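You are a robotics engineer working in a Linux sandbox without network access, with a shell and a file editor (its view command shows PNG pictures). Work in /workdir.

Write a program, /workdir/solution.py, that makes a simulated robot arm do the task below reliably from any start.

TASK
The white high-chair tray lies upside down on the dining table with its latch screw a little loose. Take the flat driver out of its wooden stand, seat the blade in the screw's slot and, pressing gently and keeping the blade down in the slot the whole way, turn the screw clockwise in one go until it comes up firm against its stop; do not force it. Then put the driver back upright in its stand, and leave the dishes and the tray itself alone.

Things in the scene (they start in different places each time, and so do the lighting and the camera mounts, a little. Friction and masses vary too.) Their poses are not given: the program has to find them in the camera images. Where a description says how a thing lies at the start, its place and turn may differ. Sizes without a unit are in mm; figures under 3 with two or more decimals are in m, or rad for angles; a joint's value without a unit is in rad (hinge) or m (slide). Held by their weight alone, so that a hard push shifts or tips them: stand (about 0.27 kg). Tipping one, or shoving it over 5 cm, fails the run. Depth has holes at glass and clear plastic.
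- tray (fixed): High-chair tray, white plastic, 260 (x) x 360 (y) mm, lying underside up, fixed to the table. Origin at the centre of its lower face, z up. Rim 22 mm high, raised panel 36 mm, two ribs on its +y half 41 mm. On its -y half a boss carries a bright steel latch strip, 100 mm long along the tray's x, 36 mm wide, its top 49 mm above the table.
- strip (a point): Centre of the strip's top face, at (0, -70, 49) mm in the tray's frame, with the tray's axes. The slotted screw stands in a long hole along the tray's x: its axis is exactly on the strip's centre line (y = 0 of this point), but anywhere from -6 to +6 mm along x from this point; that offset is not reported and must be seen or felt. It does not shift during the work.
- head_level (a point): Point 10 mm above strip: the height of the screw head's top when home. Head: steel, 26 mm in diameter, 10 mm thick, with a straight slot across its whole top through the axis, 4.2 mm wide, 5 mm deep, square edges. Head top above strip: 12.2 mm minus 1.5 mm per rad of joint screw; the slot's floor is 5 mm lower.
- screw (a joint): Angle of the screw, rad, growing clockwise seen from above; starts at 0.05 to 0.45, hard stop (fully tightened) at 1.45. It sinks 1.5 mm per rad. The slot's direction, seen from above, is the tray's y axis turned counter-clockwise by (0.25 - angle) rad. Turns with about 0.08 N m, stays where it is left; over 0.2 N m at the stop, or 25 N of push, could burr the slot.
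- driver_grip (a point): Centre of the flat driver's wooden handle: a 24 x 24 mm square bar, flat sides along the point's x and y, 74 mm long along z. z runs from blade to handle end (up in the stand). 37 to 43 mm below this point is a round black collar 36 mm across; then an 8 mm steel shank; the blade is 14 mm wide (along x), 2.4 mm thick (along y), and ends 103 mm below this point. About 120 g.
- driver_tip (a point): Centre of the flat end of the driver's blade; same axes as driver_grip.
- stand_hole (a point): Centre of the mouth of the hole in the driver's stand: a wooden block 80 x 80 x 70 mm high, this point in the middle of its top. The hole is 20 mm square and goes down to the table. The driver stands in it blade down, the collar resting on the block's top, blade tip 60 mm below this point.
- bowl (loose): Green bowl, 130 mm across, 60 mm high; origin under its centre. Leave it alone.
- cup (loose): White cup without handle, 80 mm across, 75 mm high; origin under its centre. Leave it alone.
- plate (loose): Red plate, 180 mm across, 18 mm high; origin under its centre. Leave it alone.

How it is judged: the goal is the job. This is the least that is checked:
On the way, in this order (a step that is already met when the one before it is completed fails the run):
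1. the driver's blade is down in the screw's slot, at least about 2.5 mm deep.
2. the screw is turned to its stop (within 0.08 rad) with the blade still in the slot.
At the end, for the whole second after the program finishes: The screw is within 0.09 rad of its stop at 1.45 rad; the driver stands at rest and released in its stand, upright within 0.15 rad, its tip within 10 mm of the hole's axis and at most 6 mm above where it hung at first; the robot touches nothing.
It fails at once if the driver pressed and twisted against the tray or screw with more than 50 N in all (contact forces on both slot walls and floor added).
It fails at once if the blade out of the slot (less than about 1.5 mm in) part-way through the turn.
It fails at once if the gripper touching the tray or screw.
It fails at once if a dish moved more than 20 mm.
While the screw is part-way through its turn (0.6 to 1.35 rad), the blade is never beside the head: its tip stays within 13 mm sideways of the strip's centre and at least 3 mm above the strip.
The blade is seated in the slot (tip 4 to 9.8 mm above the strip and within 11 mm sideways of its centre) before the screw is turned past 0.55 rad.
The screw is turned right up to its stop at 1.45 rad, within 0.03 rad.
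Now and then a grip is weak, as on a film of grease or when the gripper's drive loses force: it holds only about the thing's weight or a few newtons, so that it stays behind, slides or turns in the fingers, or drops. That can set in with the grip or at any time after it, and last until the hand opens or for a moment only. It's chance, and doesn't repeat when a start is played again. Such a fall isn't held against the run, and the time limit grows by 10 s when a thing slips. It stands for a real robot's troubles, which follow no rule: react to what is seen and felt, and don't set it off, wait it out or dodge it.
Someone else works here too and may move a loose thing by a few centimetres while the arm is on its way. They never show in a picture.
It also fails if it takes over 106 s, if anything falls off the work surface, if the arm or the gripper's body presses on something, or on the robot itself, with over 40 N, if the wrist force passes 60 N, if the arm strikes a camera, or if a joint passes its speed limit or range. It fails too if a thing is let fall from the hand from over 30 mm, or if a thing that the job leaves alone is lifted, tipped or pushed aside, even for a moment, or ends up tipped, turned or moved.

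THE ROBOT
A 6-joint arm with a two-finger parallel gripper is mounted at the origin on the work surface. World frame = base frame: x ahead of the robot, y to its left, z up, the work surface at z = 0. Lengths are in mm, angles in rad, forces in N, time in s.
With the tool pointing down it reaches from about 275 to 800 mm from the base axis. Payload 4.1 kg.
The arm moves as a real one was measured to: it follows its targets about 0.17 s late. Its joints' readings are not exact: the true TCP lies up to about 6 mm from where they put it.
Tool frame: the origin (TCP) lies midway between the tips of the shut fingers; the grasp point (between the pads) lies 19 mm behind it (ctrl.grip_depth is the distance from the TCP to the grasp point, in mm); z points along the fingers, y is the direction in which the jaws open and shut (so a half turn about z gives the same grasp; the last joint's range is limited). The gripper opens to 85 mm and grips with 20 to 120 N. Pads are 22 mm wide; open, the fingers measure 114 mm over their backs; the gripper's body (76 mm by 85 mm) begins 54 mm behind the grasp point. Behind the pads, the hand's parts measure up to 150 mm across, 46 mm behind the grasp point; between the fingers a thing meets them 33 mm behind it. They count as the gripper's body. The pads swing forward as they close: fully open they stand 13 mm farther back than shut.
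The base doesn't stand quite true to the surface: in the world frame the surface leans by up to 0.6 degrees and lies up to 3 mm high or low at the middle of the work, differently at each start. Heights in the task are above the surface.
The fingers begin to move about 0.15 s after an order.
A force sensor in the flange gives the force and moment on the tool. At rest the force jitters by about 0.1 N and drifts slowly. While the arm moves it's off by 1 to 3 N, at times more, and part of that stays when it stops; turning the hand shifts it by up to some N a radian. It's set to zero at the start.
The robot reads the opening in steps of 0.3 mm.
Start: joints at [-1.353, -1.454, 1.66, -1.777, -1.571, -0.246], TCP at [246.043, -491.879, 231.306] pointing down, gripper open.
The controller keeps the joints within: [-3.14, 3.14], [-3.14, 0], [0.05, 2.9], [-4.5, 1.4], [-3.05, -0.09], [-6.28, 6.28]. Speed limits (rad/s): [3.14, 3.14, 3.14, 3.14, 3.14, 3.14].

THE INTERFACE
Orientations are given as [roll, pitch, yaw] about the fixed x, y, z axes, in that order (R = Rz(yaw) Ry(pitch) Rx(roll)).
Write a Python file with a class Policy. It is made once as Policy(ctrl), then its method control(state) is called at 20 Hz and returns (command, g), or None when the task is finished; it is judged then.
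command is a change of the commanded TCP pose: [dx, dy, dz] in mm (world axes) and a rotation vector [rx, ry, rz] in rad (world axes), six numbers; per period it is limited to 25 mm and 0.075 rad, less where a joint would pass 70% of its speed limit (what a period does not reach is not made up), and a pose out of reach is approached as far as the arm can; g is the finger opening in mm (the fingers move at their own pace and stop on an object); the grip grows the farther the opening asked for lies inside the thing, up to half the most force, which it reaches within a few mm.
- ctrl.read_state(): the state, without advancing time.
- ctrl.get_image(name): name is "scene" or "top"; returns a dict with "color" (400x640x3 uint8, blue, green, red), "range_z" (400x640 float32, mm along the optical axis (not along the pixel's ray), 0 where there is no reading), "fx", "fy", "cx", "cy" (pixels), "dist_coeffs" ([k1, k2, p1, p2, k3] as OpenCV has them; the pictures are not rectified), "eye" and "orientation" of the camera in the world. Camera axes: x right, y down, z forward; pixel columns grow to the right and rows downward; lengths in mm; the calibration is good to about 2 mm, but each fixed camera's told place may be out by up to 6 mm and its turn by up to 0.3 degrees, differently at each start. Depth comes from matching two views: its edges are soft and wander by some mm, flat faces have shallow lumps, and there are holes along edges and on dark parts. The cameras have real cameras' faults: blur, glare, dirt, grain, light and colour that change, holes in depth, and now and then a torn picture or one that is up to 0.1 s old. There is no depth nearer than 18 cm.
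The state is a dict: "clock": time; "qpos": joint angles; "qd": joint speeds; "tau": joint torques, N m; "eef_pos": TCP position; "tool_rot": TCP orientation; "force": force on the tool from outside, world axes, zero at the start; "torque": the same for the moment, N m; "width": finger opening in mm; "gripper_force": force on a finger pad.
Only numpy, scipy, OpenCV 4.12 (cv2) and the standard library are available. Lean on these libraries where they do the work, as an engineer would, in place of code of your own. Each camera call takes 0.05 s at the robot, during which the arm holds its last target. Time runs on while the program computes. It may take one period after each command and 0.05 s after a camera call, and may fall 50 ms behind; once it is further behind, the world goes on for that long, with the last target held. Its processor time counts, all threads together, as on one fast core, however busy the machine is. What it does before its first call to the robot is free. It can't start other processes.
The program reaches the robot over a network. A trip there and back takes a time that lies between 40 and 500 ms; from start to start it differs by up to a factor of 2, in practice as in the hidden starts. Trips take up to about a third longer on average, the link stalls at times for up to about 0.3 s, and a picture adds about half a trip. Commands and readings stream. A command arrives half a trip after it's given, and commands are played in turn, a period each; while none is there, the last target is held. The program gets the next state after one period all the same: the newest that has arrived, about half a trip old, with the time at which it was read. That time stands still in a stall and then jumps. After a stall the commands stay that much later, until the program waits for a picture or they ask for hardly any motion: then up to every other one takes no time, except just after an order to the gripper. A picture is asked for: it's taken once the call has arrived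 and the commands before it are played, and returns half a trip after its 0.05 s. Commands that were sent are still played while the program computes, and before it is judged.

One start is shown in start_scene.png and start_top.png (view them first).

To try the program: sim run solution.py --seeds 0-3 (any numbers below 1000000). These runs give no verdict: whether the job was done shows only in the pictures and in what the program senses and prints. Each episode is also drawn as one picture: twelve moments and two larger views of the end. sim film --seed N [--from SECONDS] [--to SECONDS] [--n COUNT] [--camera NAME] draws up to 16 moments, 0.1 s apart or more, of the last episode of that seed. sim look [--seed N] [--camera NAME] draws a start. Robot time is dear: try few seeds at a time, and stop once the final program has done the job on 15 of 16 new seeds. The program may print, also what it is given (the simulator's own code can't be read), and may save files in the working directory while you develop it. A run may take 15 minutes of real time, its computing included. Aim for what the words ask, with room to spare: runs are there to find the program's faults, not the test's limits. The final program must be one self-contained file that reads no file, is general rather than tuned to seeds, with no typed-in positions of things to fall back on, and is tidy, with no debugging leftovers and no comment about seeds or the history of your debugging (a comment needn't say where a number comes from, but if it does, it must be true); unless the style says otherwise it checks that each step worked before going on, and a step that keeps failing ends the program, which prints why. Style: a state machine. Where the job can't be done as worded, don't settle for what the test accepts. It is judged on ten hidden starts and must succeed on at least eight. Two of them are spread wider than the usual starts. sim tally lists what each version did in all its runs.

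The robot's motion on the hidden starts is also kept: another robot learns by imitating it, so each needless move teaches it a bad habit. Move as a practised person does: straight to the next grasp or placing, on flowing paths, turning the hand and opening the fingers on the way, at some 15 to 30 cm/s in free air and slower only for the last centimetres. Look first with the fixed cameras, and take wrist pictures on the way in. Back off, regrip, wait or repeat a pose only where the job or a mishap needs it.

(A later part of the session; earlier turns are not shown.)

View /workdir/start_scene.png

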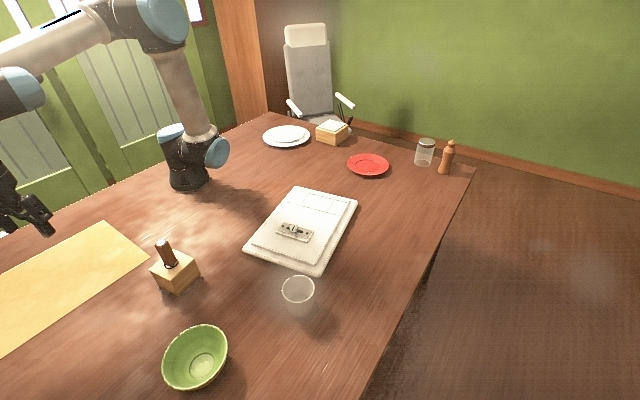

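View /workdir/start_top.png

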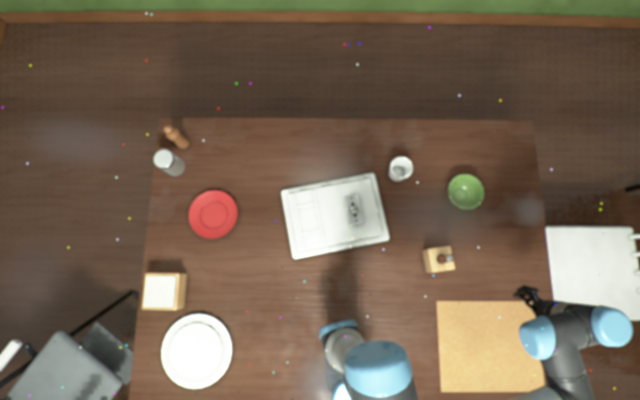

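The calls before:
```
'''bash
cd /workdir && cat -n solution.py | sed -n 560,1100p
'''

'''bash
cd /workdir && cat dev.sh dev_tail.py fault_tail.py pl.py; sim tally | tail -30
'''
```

```text
   560	
   561	    def driver_patch(self, shot, tip, below=0.0, above=0.0):
   562	        extent = np.r_[disc(22, -4 - below), disc(31, 50), disc(29, 70 + above)] + tip
   563	        return Patch(self.scene, shot["color"], extent, shrink=0.3)
   564	
   565	    def find_held_driver(self, shot, background):
   566	        """Roughly where the held driver's tip is, and how far it has slid out of the fingers, if at all."""
   567	        expected = self.expected_tip()
   568	        bearing = self.scene.bearing(expected)
   569	        moves = np.array([[*heading(bearing + QUARTER), 0.0], [0.0, 0.0, 1.0]])    # across the picture, and up it
   570	        patch = self.driver_patch(shot, expected, 40, 12)
   571	        behind = background(patch)
   572	        shift, _ = patch.fit(lambda v: behind + self.held_layers(patch, expected + v @ moves, self.blade_turn),
   573	                             [np.array([0.0, rise]) for rise in (9, 0, -9, -20, -32)], [1, 1], [14, 7])
   574	        tip = expected + shift @ moves
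   575	        handle = tip + [*(13 * heading(bearing)), 72.0]
   576	        sight, ratio = handle - self.scene.eye, self.scene.sight_ratio(shot, handle)
   577	        if ratio is not None:
   578	            tip += sight * (ratio - 1)
   579	        slid = expected[2] - tip[2]
   580	        if abs(slid) > (11.0 if ratio is None else 7.0):
   581	            return tip, slid
   582	        return tip + sight * slid / sight[2], 0.0
   583	
   584	    def see_tip(self, shot, guess, blade_turn):
   585	        """The place of the held driver's tip over the tray, given its height; and the cost of that fit."""
   586	        patch = self.driver_patch(shot, guess)
   587	        behind = self.backdrop_layers(patch)
   588	        return patch.fit(lambda xy: behind + self.held_layers(patch, [*xy, guess[2]], blade_turn),
   589	                         [guess[:2]], [1, 1], [10, 10])
   590	
   591	    def add_sighting(self, tip_xy):
   592	        """Sightings at different yaws tell the camera's offset from the driver's offset in the fingers."""
   593	        self.sightings.append((self.pose[3], tip_xy - self.pose[:2]))
   594	        A = np.vstack([np.c_[np.eye(2), heading(yaw)] for yaw, _ in self.sightings] + [[0.0, 0.0, 0.15]])
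   595	        b = np.concatenate([offset for _, offset in self.sightings] + [[0.0]])
   596	        solution = np.linalg.lstsq(A, b, rcond=None)[0]
   597	        self.camera_offset, self.grip_offset = solution[:2], solution[2]
   598	
   599	    def see_stand(self, shot, contents):
   600	        """Finds the stand again near where it was; returns how far it has moved, or None if it is not seen."""
   601	        pts = self.scene.points(shot)
   602	        pts = pts[np.linalg.norm(pts[:, :2] - self.stand[:2], axis=1) < 160]
   603	        rough = fit_stand(pts, find_stand(pts))
   604	        if rough is None:
   605	            self.retry("cannot see the stand", 4)
   606	            return None
   607	        before, self.stand = self.stand, refine_stand(self.scene, shot["color"], rough, contents)
   608	        moved = np.linalg.norm(self.stand[:2] - before[:2])
   609	        if moved > 4:
   610	            self.report(f"the stand has moved {moved:.0f} mm")
   611	        return moved
   612	
   613	    # ---- motions
   614	
   615	    def tick(self):
   616	        """Lets one period pass and watches the grip."""
   617	        yield
   618	        if not self.holding:
   619	            return
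   620	        if self.state["width"] < SQUARE_WIDTH - 4:
   621	            raise DriverLost
   622	        self.shifted |= self.state["gripper_force"] < WEAK_GRIP
   623	        if not self.weak and self.grip_fails:
   624	            raise Slipped("the grip has gone weak")
   625	
   626	    def pause(self, seconds):
   627	        for _ in range(round(seconds / DT)):
   628	            yield from self.tick()
   629	
   630	    def picture(self):
   631	        """Lets the arm come to rest and takes a picture with the scene camera."""
   632	        yield from self.pause(0.2)
   633	        return self.ctrl.get_image("scene")
   634	
   635	    def glide(self, *legs, free_air=False):
   636	        """Moves through (pose, speed) legs on one path with rounded corners."""
   637	        poses = np.array([self.pose] + [pose for pose, _ in legs])
   638	        steps = np.diff(poses, axis=0)
   639	        spans = np.maximum(np.linalg.norm(steps[:, :3], axis=1) / [speed for _, speed in legs],
   640	                           np.abs(steps[:, 3]) / FREE_TURN)
   641	        knots = np.append(0.0, np.cumsum(spans + 1e-6))
   642	        times = np.arange(-4 * DT, knots[-1] + 5 * DT, DT)
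   643	        path = np.array([np.interp(times, knots, column) for column in poses.T]).T
   644	        window = np.hanning(11)[1:-1]
   645	        for pose in ndimage.convolve1d(path, window / window.sum(), axis=0, mode="nearest")[1:]:
   646	            self.pose = pose.copy()
   647	            if free_air:
   648	                self.wrist.learn(self.state)
   649	            yield from self.tick()
   650	
   651	    def at_height(self, z):
   652	        return np.array([*self.pose[:2], z, self.pose[3]])
   653	
   654	    def twisted(self, angle):
   655	        """The hand's pose after a turn about the driver's axis."""
   656	        yaw = self.pose[3] + angle
   657	        return self.pose + [*(self.grip_offset * (heading(self.pose[3]) - heading(yaw))), 0.0, angle]
   658	
   659	    def pressing(self, force):
   660	        """The target height that gives a force. It follows the measured pose, so delays add none."""
   661	        return self.surface - force / STIFFNESS
   662	
   663	    def press(self, force):
   664	        self.pose[2] += np.clip(self.pressing(force) - self.pose[2], -3.5 * DT, 3.5 * DT)
   665	
   666	    def give_way(self):
   667	        """One period of yielding to the force on the blade's flat."""
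   668	        normal = heading(self.pose[3] + self.blade_turn + QUARTER)
   669	        self.pose[:2] += normal * np.clip(SIDE_YIELD * (self.load[:2] @ normal), -3.0, 3.0) * DT
   670	
   671	    def settle_in_slot(self):
   672	        self.give_way()
   673	        twist = self.load[3]
   674	        self.pose = self.twisted(TWIST_YIELD * (twist - np.clip(twist, -0.02, 0.02)) * DT)
   675	
   676	    def settle_in_hole(self):
   677	        self.pose[:2] += np.clip(2 * SIDE_YIELD * self.load[:2], -4.0, 4.0) * DT
   678	
   679	    def drift_to(self, xy):
   680	        self.pose[:2] += np.clip(0.3 * (xy - self.pose[:2]), -1.0, 1.0)
   681	
   682	    def feel_down(self, lowest, force, steer=None):
   683	        """Lowers the tool until it bears on something; returns the surface, or None on reaching lowest."""
   684	        bearing, deadline = 0, self.state["clock"] + 25.0
   685	        while bearing < 3:
   686	            if self.measured[2] < lowest and not bearing:
   687	                return None
   688	            if self.state["clock"] > deadline:
   689	                raise GiveUp("the tool is stuck on its way down")
   690	            self.pose[2] -= np.clip(self.pose[2] - self.pressing(force), 0.0, 0.35 * force * DT)
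   691	            if steer:
   692	                steer()
   693	            yield from self.tick()
   694	            bearing = bearing + 1 if self.load[2] > 4.0 else 0
   695	        return self.surface
   696	
   697	    # ---- states: taking the driver
   698	
   699	    def survey(self):
   700	        """Finds the tray and the stand with both cameras."""
   701	        yield from self.tick()
   702	        top_shot, shot = self.ctrl.get_image("top"), self.ctrl.get_image("scene")
   703	        top, self.scene = Camera(top_shot), Camera(shot)
   704	        top_pts, pts = top.points(top_shot), self.scene.points(shot)
   705	        # The cameras know the table's slope well, but its height less well than the base does.
   706	        self.plane = (top.plane + self.scene.plane) / 2 * [1.0, 1.0, 0.25]
   707	        tray, stand = find_tray(top_pts), fit_stand(pts, find_stand(np.r_[top_pts, pts]))
   708	        if tray is None or stand is None:
   709	            self.retry("cannot see the tray and the stand", 4)
   710	            return self.survey
   711	        tray, top_share = refine_tray(top, top_shot["color"], tray)
   712	        self.tray, share = refine_tray(self.scene, shot["color"], tray)
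   713	        if top_share < 0.5 or share < 0.3 or abs(self.tray[2] - tray[2]) > 0.05:
   714	            self.retry("the cameras disagree on the tray", 4)
   715	            return self.survey
   716	        self.tray[2] = tray[2]
   717	        self.stand = refine_stand(self.scene, shot["color"], stand, standing_driver_layers)
   718	        self.driver = fit_standing_driver(self.scene, shot["color"], self.stand)
   719	        from_top = refine_stand(top, top_shot["color"], self.stand, standing_driver_layers, blur=2.0)
   720	        self.stand_offset = (self.stand - from_top)[:2] / 2
   721	        self.pictures = [shot["color"]]
   722	        return self.approach
   723	
   724	    def grasp_pose(self, height, near_yaw):
   725	        xy = self.driver[:2] - self.stand_offset
   726	        return np.array([*xy, self.table(xy) + height, nearest(self.driver[2], near_yaw, QUARTER)])
   727	
   728	    def approach(self):
   729	        """Goes over the handle and looks again, as the stand may have been moved meanwhile."""
   730	        self.opening = OPEN
   731	        first_time = self.home_yaw is None
   732	        near_yaw = nearest(self.stand[2], 0.0, QUARTER) if first_time else self.home_yaw + self.blade_turn
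   733	        yield from self.glide((self.grasp_pose(HOVER_HEIGHT, near_yaw), FREE_SPEED), free_air=first_time)
   734	        shot = yield from self.picture()
   735	        before = self.stand
   736	        moved = self.see_stand(shot, standing_driver_layers)
   737	        if moved is None:
   738	            return self.approach
   739	        if moved > 12:    # from here the fingers may hide the handle
   740	            self.retry("going over the stand's new place", 4)
   741	            self.driver[:2] += (self.stand - before)[:2]
   742	            self.pictures = []
   743	            return self.approach
   744	        if not driver_in_stand(self.scene.points(shot), self.stand):
   745	            self.retry("the driver is not in its stand", 1)
   746	            return self.approach
   747	        color = shot["color"]
   748	        if first_time and moved < 2 and self.pictures:
   749	            color = cv2.addWeighted(self.pictures[0], 0.5, color, 0.5, 0)
   750	        self.pictures.append(shot["color"])
   751	        self.driver = fit_standing_driver(self.scene, color, self.stand)
   752	        return self.lower
   753	
   754	    def lower(self):
   755	        """Lowers the open fingers around the handle."""
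   756	        yaw = self.pose[3]
   757	        yield from self.glide((self.grasp_pose(HOVER_HEIGHT - 3, yaw), 150), (self.grasp_pose(GRASP_HEIGHT, yaw), 130))
   758	        yield from self.pause(0.1)
   759	        self.last_regrip = None
   760	        return self.grip
   761	
   762	    def grip(self):
   763	        """Grips the handle by two flats and sees where that has left the driver."""
   764	        self.opening = SHUT
   765	        yield from self.pause(0.4)
   766	        shot = yield from self.picture()
   767	        if self.screw is None:
   768	            self.backdrop = np.median([*self.pictures, shot["color"]], axis=0).astype(np.uint8)
   769	            self.screw, self.slot = find_screw(self.scene, self.backdrop, self.tray)
   770	
   771	        patch = Patch(self.scene, shot["color"], to_world(self.driver, disc(30, 68), disc(26, 90)), shrink=0.2)
   772	        behind, across = stand_layers(patch, self.stand), heading(self.pose[3] + QUARTER)
   773	
   774	        def paint(v):
   775	            return behind + self.held_layers(patch, [*(self.driver[:2] + v[0] * across), TIP_IN_STAND], 0.0)[2:]
   776	
   777	        (dragged,), _ = patch.fit(paint, [np.array([start]) for start in (-4.0, 0.0, 4.0)], [1], [6])
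   778	        self.home_yaw, self.home_offset = self.pose[3], self.driver[:2] + dragged * across - self.pose[:2]
   779	        self.reach = self.pose[2] - self.table(self.stand[:2]) - TIP_IN_STAND
   780	        self.camera_offset, self.grip_offset, self.blade_turn = self.home_offset, 0.0, 0.0
   781	
   782	        yield from self.tick()
   783	        for _ in range(8):    # the reading may be late
   784	            if self.state["gripper_force"] < WEAK_GRIP:
   785	                yield from self.tick()
   786	        self.grip_width = self.state["width"]
   787	        if self.grip_width < SQUARE_WIDTH - 2 or self.state["gripper_force"] < WEAK_GRIP:
   788	            self.retry("no firm grip on the handle", 3)
   789	            return self.let_go
   790	        if self.skew > 0.11:
   791	            self.retry("the handle is askew in the fingers", 6)
   792	            return self.square_up
   793	        self.holding, self.weak, self.shifted, self.misses = True, False, False, 0
   794	        return self.carry
   795	
   796	    def square_up(self):
   797	        """Eases the fingers and turns them by the skew; the other way if the last turn made it worse."""
   798	        if self.last_regrip is None:
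   799	            # The fit of the handle tends to face it to the camera more than it does.
   800	            way = np.copysign(1.0, nearest(self.pose[3] - self.scene.bearing(self.pose), 0.0, QUARTER))
   801	        else:
   802	            way, skew = self.last_regrip
   803	            way = way if self.skew < skew else -way
   804	        self.last_regrip = way, self.skew
   805	        turned = self.twisted(way * min(self.skew, 0.5))
   806	        self.opening = 42.0
   807	        yield from self.pause(0.2)
   808	        yield from self.glide((turned, FREE_SPEED))
   809	        return self.grip
   810	
   811	    def recover(self):
   812	        """The driver has left the fingers: it is taken again if it has stayed in the stand."""
   813	        self.holding = False
   814	        self.retry("the driver has slipped out of the fingers", 3)
   815	        yield from self.tick()
   816	        return self.let_go
   817	
   818	    # ---- states: the screw
   819	
   820	    def carry(self):
   821	        """Brings the driver over the screw, its blade either flat or edge-on to the camera."""
   822	        yaw = nearest(self.scene.bearing(self.screw), self.pose[3] + 0.6, QUARTER)
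   823	        yield from self.glide((self.at_height(self.pose[2] + CARRY_HEIGHT - TIP_IN_STAND), 200),
   824	                              (self.hand_over(self.screw, CARRY_HEIGHT, yaw), FREE_SPEED), free_air=True)
   825	        return self.inspect
   826	
   827	    def inspect(self):
   828	        """Sees how the driver sits in the hand and which way its blade lies."""
< truncated lines 270-278 >
...fits[self.blade_turn][0])
   838	        return self.aim
   839	
   840	    def aim(self):
   841	        """Lines the blade up over the slot and takes a second look from close by."""
   842	        self.square_yaw = nearest(self.tray[2] + QUARTER - self.blade_turn, self.pose[3], np.pi)
   843	        yaw = self.square_yaw + np.clip(self.slot, -0.15, 0.15)
   844	        yield from self.glide((self.hand_over(self.screw, HEAD_TOP + 9, yaw), 100), free_air=True)
   845	        shot = yield from self.picture()
   846	        self.add_sighting(self.see_tip(shot, self.expected_tip(), self.blade_turn)[0])
   847	        yield from self.tick()
   848	        self.wrist.tare(list(self.recent)[-3:])
   849	        return self.touch
   850	
   851	    def touch(self):
   852	        """Lowers the blade: it lands on the head, or goes straight into the slot."""
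   853	        target = self.hand_over(self.screw, HEAD_TOP, self.pose[3])
   854	        level = yield from self.feel_down(target[2] + 5, NEAR_FORCE, lambda: self.drift_to(target[:2]))
   855	        if level is None:
   856	            level = yield from self.feel_down(target[2] - SLOT_DEPTH - 3.5, TOUCH_FORCE, self.settle_in_slot)
   857	        if level is None or level > target[2] + 5:
   858	            raise Slipped("the blade did not meet the head where it should")
   859	        self.head_level, surprise = level, level - target[2]
   860	        self.report(f"the blade lands {surprise:+.1f} mm from the expected top of the head")
   861	        if surprise < -3.5:
   862	            return self.turn
   863	        # A tip that was lower than thought was also farther along the camera's line of sight.
   864	        sight = np.append(self.screw, HEAD_TOP + 60) - self.scene.eye
   865	        self.camera_offset = self.camera_offset - sight[:2] / sight[2] * max(surprise, -1.5)
   866	        return self.search
   867	
   868	    def slide_to(self, xy, yaw):
   869	        """Slides the blade over the head; returns the hand's place and yaw where the slot was felt, or None."""
   870	        while self.state["clock"] < LAST_SEARCH_TIME:
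   871	            step = np.array([*xy, self.pose[2], yaw]) - self.pose
   872	            periods = max(np.linalg.norm(step[:2]) / SLIDE_SPEED, abs(step[3]) / 0.5) / DT
   873	            if periods < 1e-3:
   874	                return None
   875	            self.pose += step / max(periods, 1.0)
   876	            self.press(SLIDE_FORCE)
   877	            yield from self.tick()
   878	            load = self.load
   879	            if self.surface < self.head_level - 0.4 or np.linalg.norm(load[:2]) > 2.0 + 0.35 * load[2]:
   880	                return self.measured[:2] + load[:2] / SIDE_STIFFNESS, self.measured[3]
   881	            self.head_level += 0.05 * (self.surface - self.head_level)
   882	        raise GiveUp("no time left to find the slot")
   883	
   884	    def sweeps(self):
   885	        """The slants and half spans to try, the likeliest first."""
   886	        best = np.clip(self.slot, -0.15, 0.15)
   887	        slants = [best + 0.1 * k for k in (0, -1, 1, -2, 2, -3, 3, -4, 4)]
   888	        slants = [slant for slant in slants if abs(slant) < SLOT_RANGE + self.skew + 0.02]
   889	        half_spans = (5.5, 8.5) if self.blade_is_clear else (5.5,)
   890	        return [(best, 2.8), (best, 5.5)] + [(slant, half_span) for half_span in half_spans for slant in slants]
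   891	
   892	    def search(self):
   893	        """Slides the blade to and fro across the head, at one slant after another, until it drops in."""
   894	        side, walls = None, 0
   895	        for slant, half_span in self.sweeps():
   896	            yaw = self.square_yaw + slant
   897	            centre = self.hand_over(self.screw, HEAD_TOP, yaw)[:2]
   898	            across = heading(yaw + self.blade_turn + QUARTER)
   899	            offset = (self.pose[:2] - centre) @ across
   900	            side = -np.copysign(1.0, side or offset)
   901	            felt = yield from self.slide_to(centre + across * offset, yaw)
   902	            felt = felt or (yield from self.slide_to(centre + across * side * half_span, yaw))
   903	            if felt is None:
   904	                walls = 0
   905	                continue
   906	            self.pose[:2], self.pose[3] = felt
   907	            yield from self.pause(0.3)
   908	            floor = yield from self.feel_down(self.head_level - SLOT_DEPTH - 1.5, TOUCH_FORCE, self.settle_in_slot)
   909	            offset = (felt[0] - centre) @ across
   910	            if floor is None and abs(offset) < 3:
   911	                raise Slipped("the hand sinks deeper than the slot allows")
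   912	            if floor is None:
   913	                self.retry("the blade has slid off the head", 2)
   914	                self.screw = self.screw + across * (offset - np.copysign(HEAD_RADIUS, offset))
   915	                return self.lift_off
   916	            depth, walls = self.head_level - floor, walls + 1
   917	            self.report(f"the blade sinks {depth:.1f} mm, {offset:+.1f} mm from where it was aimed")
   918	            # A wall on either side with no way down means that the blade was on the slot's floor all along.
   919	            if depth > SLOT_DEPTH - 1.2 or (walls >= 2 and depth < 0.5):
   920	                return self.turn
   921	        self.retry("cannot find the slot with the blade this way round", 2)
   922	        self.blade_turn = QUARTER - self.blade_turn
   923	        return self.lift_off
   924	
   925	    def lift_off(self):
   926	        """Raises the blade clear of the head, to aim anew."""
   927	        yield from self.glide((self.at_height(self.head_level + 9), 50))
   928	        return self.aim
   929	
   930	    def held_twist(self):
   931	        """Waits for the hand to catch up with its target, and returns the moment that it then holds."""
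   932	        for _ in range(round(1.0 / DT)):
   933	            if self.measured[3] - self.pose[3] < 0.008:
   934	                break
   935	            yield from self.tick()
   936	        twists = []
   937	        for _ in range(4):
   938	            yield from self.tick()
   939	            twists.append(self.load[3])
   940	        return np.mean(twists)
   941	
   942	    def turn(self):
   943	        """Turns the screw in one go, pressing gently and giving way sideways, until it comes up firm."""
   944	        first_yaw, first_level, doubt = self.pose[3], self.surface, self.skew
   945	        stop_yaw = self.square_yaw + SLOT_AT_STOP - SLOT_PLAY - WIND_UP
   946	        next_test = stop_yaw + 0.15 + doubt
   947	        twists, driving = deque(maxlen=3), []
   948	        rate, twist, stalled = 0.0, 0.0, 0.0
   949	        while True:
   950	            left = self.pose[3] - stop_yaw
   951	            rate = min(rate + DT, np.clip(2.0 * (left - 0.06 - doubt), CREEP_RATE, TURN_RATE))
   952	            blind = rate == CREEP_RATE and self.measured[3] - self.pose[3] > CREEP_LEAD
   953	            if self.load[2] < 1.5 or twist > JAM_TWIST or blind:
   954	                rate = 0.0
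   955	            self.pose = self.twisted(-rate * DT)
   956	            self.give_way()
   957	            self.press(TURN_FORCE + 0.4 * STIFFNESS * PITCH * rate)
   958	            yield from self.tick()
   959	
   960	            yaw = self.measured[3]
   961	            twists.append(self.load[3])
   962	            twist = np.mean(twists)
   963	            if driving or twist > 0.03:
   964	                driving.append((yaw, twists[-1]))
   965	            elif first_yaw - yaw > 0.8 and self.surface > first_level - 0.35:
   966	                self.retry("the blade does not drive the screw", 2)
   967	                self.head_level = self.surface
   968	                return self.search
   969	
   970	            earlier = [value for at, value in driving if 0.06 < at - yaw < 0.4]
   971	            running = min(np.median(earlier), 0.1) if len(earlier) > 8 else 0.09
   972	            may_test = self.pose[3] < next_test or (twist > JAM_TWIST and left < 0.15 + doubt)
   973	            if may_test and twist > running + STOP_RISE:
   974	                held = yield from self.held_twist()
   975	                if held > running + FIRM_RISE:
   976	                    break
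   977	                next_test = self.pose[3] - 0.012
   978	
   979	            if not self.weak and self.surface < first_level - SLOT_DEPTH - 0.5:
   980	                self.weak = self.shifted = True
   981	                if self.blade_turn == 0.0:    # only then can the driver not topple out between open fingers
   982	                    raise Slipped("the driver slides up in the fingers")
   983	            stalled = stalled + DT if rate == 0.0 else 0.0
   984	            if stalled > 12 or left < -0.3 - self.skew:
   985	                raise GiveUp("the screw does not come up firm at its stop")
   986	        self.report(f"firm at {held:.3f} N m (running {running:.3f}), {-left:+.3f} rad past the expected stop")
   987	        floor = self.hand_over(self.screw, HEAD_TOP - SLOT_DEPTH - HEAD_SINK, 0.0)[2]
   988	        self.shifted |= self.surface > floor + 3.0
   989	        self.tightened = True
   990	        return self.bring_back
   991	
   992	    def regrip_in_slot(self):
   993	        """Takes the load off and renews the grip, the driver standing in the slot between the fingers."""
   994	        self.retry("renewing the grip", 3)
   995	        yield from self.pause(0.4)
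   996	        eased = self.twisted(0.04 + min(self.skew, 0.6))
   997	        eased[2] = self.surface
   998	        yield from self.glide((eased, 20))
   999	        self.opening = self.state["width"] + 7
  1000	        yield from self.pause(0.25)
  1001	        self.opening = SHUT
  1002	        yield from self.pause(0.9)
  1003	        self.grip_width = self.state["width"]
  1004	        floor = yield from self.feel_down(self.measured[2] - 10, TOUCH_FORCE, self.settle_in_slot)
  1005	        if floor is None:
  1006	            raise GiveUp("the blade has left the slot")
  1007	        self.weak = False
  1008	        return self.turn
  1009	
  1010	    # ---- states: putting the driver back
  1011	
  1012	    def over_hole(self, tip_height):
  1013	        poke = to_world((0, 0, self.home_yaw), [*POKES[self.misses], 0])[0, :2]
  1014	        return self.hand_over(self.stand[:2] + poke, tip_height, self.home_yaw)
  1015	
  1016	    def bring_back(self):
  1017	        """Eases the twist, draws the blade out and carries the driver over the stand."""
  1018	        self.camera_offset = self.home_offset - self.grip_offset * heading(self.home_yaw)
  1019	        spare = 32.0 if self.shifted else 0.0    # a driver that has slipped may hang lower
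  1020	        clear = self.table(self.pose[:2]) + self.reach + CARRY_HEIGHT + spare
  1021	        legs = []
  1022	        if self.expected_tip()[2] < HEAD_TOP:
  1023	            eased = self.twisted(0.09) + [0, 0, 1, 0]
  1024	            legs = [(eased, 5), (eased + [0, 0, 9, 0], 40)]
  1025	        start = legs[-1][0] if legs else self.pose
  1026	        yield from self.glide(*legs, (np.array([*start[:2], clear, start[3]]), 200),
  1027	                              (self.over_hole(CARRY_HEIGHT - 8 + spare), FREE_SPEED),
  1028	                              (self.over_hole(STAND_TOP + 12 + spare), 120))
  1029	        return self.insert
  1030	
  1031	    def insert(self):
  1032	        """Looks where the hole is now and feels the blade through its mouth."""
  1033	        shot = yield from self.picture()
  1034	        tip = self.expected_tip()
  1035	
  1036	        def contents(patch, pose):
  1037	            return [patch.solid(pose, rectangle(10, 10, STAND_TOP)), *self.held_layers(patch, tip, self.blade_turn)]
  1038	
  1039	        if self.see_stand(shot, contents) is None:
  1040	            return self.insert
  1041	        if self.shifted:
  1042	            seen, slid = self.find_held_driver(shot, self.empty_stand_layers)
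  1043	            self.camera_offset = self.camera_offset + (seen - tip)[:2]
  1044	            self.reach += slid
  1045	        above = self.over_hole(STAND_TOP + (10 if self.shifted else 4))
  1046	        yield from self.glide((np.array([*above[:2], max(self.pose[2] - 2, above[2]), above[3]]), 120), (above, 60))
  1047	        self.wrist.tare(self.recent)
  1048	        if not self.shifted:
  1049	            if (yield from self.feel_down(self.over_hole(STAND_TOP - 1.5)[2], NEAR_FORCE)) is not None:
  1050	                return self.back_off
  1051	            yield from self.glide((self.over_hole(TIP_IN_STAND + 2.5), 90))
  1052	        return self.set_down
  1053	
  1054	    def set_down(self):
  1055	        """Rests the collar on the stand. After a slip the whole way down the hole is felt."""
  1056	        seated = self.over_hole(TIP_IN_STAND)[2]
  1057	        if self.shifted:
  1058	            yield from self.pause(0.4)
  1059	            self.wrist.tare(self.recent)
  1060	            level = yield from self.feel_down(seated - 5, NEAR_FORCE, self.settle_in_hole)
  1061	        else:
  1062	            level = yield from self.feel_down(seated - 5, TOUCH_FORCE)
  1063	        if level is None:    # a weak grip lets the hand slide on down the handle
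  1064	            return self.let_go
  1065	        if level > self.table(self.stand[:2]) + GRASP_HEIGHT + 38:    # too high even for a driver that has slid out
  1066	            return self.back_off
  1067	        self.pose[2] = level
  1068	        return self.let_go
  1069	
  1070	    def back_off(self):
  1071	        """The blade has landed on the stand's top: lifts it to look again."""
  1072	        if self.misses == len(POKES) - 1:
  1073	            self.failure = "cannot find the stand's hole"
  1074	            return None
  1075	        self.report("the blade has missed the hole")
  1076	        self.misses, self.shifted = self.misses + 1, True
  1077	        yield from self.glide((self.at_height(max(self.surface, self.over_hole(STAND_TOP)[2]) + 14), 60))
  1078	        return self.insert
  1079	
  1080	    def let_go(self):
  1081	        """Opens the fingers and rises clear of the handle."""
  1082	        self.holding, self.opening = False, OPEN
  1083	        yield from self.pause(0.35)
  1084	        yield from self.glide((self.at_height(max(self.table(self.pose[:2]) + HOVER_HEIGHT, self.pose[2])), 180))
  1085	        if self.tightened or self.failure:
  1086	            return self.check
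  1087	        self.retry("taking the driver anew", 4)
  1088	        return self.approach
  1089	
  1090	    def check(self):
  1091	        """Sees that the driver stands in the stand."""
  1092	        shot = yield from self.picture()
  1093	        if not driver_in_stand(self.scene.points(shot), self.stand):
  1094	            raise GiveUp("the driver is not upright in its stand")
  1095	        return None
```

```text
cd /workdir; cat solution.py dev_tail.py > dev.py; sim run dev.py --seeds $1 | grep -v 'drawn, pic'

import pickle as _pk
_P=Policy
class _C:
    def __init__(s,c,o): s.c=c; s.o=o; s.pics=[]
    def read_state(s): return s.c.read_state()
    def get_image(s,n):
        im=s.c.get_image(n); s.pics.append((s.o.step_name,n,im,s.o.pose.copy(),s.c.read_state())); return im
class Policy(_P):
    def __init__(s,c):
        s.log=[]; s.loads=[]; super().__init__(_C(c,s))
    def control(s,st):
        try: r=super().control(st)
        except Exception:
            import traceback; traceback.print_exc(file=__import__('sys').stdout); r=None
        s.log.append((s.step_name,s.pose.copy(),s.opening,st)); s.loads.append(s.load)
        if r is None or 104.0<st['clock']<104.2:
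            name='r_%d'%(s.ctrl.pics[0][2]['eye'][0]*100); print('log',name)
            _pk.dump(dict(log=s.log,loads=s.loads,pics=s.ctrl.pics,info={k:v for k,v in vars(s).items() if isinstance(v,(float,np.ndarray)) or k=='sightings'}),open(f'/workdir/data/{name}.pkl','wb'))
        return r

_P2=Policy
FAULTS={36015:('turn',2.0),35270:('carry',1.3),35167:('carry',0.0),35456:('bring_back',1.6),35080:('miss',0),38835:('stay',0)}
class Policy(_P2):
    f=None; t0=None; on=False; used=False
    def control(s,st):
        if s.ctrl.pics and s.f is None: s.f=FAULTS[int(s.ctrl.pics[0][2]['eye'][0]*100)]; print('FAULT',s.f)
        stay=s.f and s.f[0]=='stay' and not s.used and s.step_name=='carry'
        if stay:
            s.t0=s.t0 or st['clock']
            if st['clock']-s.t0<1.25: st=dict(st,width=23.4,gripper_force=58.)
            else: s.used=True
        r=super().control(st)
        if r is None or s.f is None: return r
        if stay and st['clock']-s.t0<.6: return r[0],40.
        if s.f[0]=='miss' and s.step_name=='turn' and not s.used: s.used=True; s.home_offset=s.home_offset+[7,8]
        if s.step_name==s.f[0] and not s.used:
            s.t0=s.t0 or st['clock']
            if st['clock']-s.t0>=s.f[1]: s.on=s.used=True
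        if s.on and r[1]>25: s.on=False
        return (r[0],23.7) if s.on else r
import sys,pickle
from plot import *
d=pickle.load(open(f'data/r_{sys.argv[1]}.pkl','rb')); L=d['log']; want=sys.argv[2].split(',')
t=np.array([l[3]['clock'] for l in L]); tags=np.array([l[0] for l in L])
if want[0][0].isdigit(): m=(t>=float(want[0]))&(t<=float(want[1]))
else: tt=t[np.isin(tags,want)]; m=(t>=tt[0]-.3)&(t<=tt[-1]+1)
G=lambda k:np.array([l[3][k] for l in L])[m]; p=np.array([l[1] for l in L])[m]; F=np.array(d['loads'])[m]; e=G('eef_pos'); t=t[m]; tags=list(tags[m])
yaw=np.unwrap(G('tool_rot')[:,2]); c=lambda a,lo,hi:np.clip(a,lo,hi)
cv2.imwrite(sys.argv[3],np.vstack([panel(t,F.T[:3],['fx','fy','Fz'],tags),panel(t,[F[:,3]],['Tz'],tags),panel(t,[c(p[:,2],0,p[:,2].min()+15),c(e[:,2],0,p[:,2].min()+15)],['z cmd','z'],tags,H=180),
 panel(t,c(np.array([p[:,0]-p[10,0],p[:,1]-p[10,1],e[:,0]-p[10,0],e[:,1]-p[10,1]]),-12,12),['x cmd','y cmd','x','y'],tags,H=180),panel(t,[p[:,3],yaw],['yaw cmd','yaw'],tags,H=150),panel(t,[G('width'),G('gripper_force')],['width','grip'],tags,H=120)]))
version 1, grab.py: 8 runs, on seeds 0-7; peak wrist force 0 N, highest fall 0 mm, largest shift of a thing to be left alone 0 mm
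version 2, exp1.py: 3 runs, on seeds 0-2; peak wrist force 12 N, highest fall 0 mm, largest shift of a thing to be left alone 0 mm
version 3, dev.py: 3 runs, on seeds 0-2; peak wrist force 13 N, highest fall 0 mm, largest shift of a thing to be left alone 0 mm
version 4, dev.py: 8 runs, on seeds 3-10; peak wrist force 13 N, highest fall 0 mm, largest shift of a thing to be left alone 0 mm
version 5, dev.py: 8 runs, on seeds 3,5-6,11-15; peak wrist force 59 N, highest fall 0 mm, largest shift of a thing to be left alone 0 mm
version 6, dev.py: 8 runs, on seeds 5,11-12,15-19; peak wrist force 0 N, highest fall 0 mm, largest shift of a thing to be left alone 0 mm
version 7, dev.py: 4 runs, on seeds 5,11-12,15; peak wrist force 20 N, highest fall 0 mm, largest shift of a thing to be left alone 0 mm
version 8, fault.py: 6 runs, on seeds 0-4,6; peak wrist force 30 N, highest fall 0 mm, largest shift of a thing to be left alone 0 mm
version 9, fault.py: 5 runs, on seeds 0-3,6; peak wrist force 28 N, highest fall 0 mm, largest shift of a thing to be left alone 0 mm
version 10, move.py: 4 runs, on seeds 16-19; peak wrist force 19 N, highest fall 0 mm, largest shift of a thing to be left alone 0 mm
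version 11, dev.py: 8 runs, on seeds 20-27; peak wrist force 23 N, highest fall 0 mm, largest shift of a thing to be left alone 0 mm
version 12, dev.py: 4 runs, on seeds 16,25,27-28; peak wrist force 18 N, highest fall 0 mm, largest shift of a thing to be left alone 0 mm
The program as it stands hasn't run.
```

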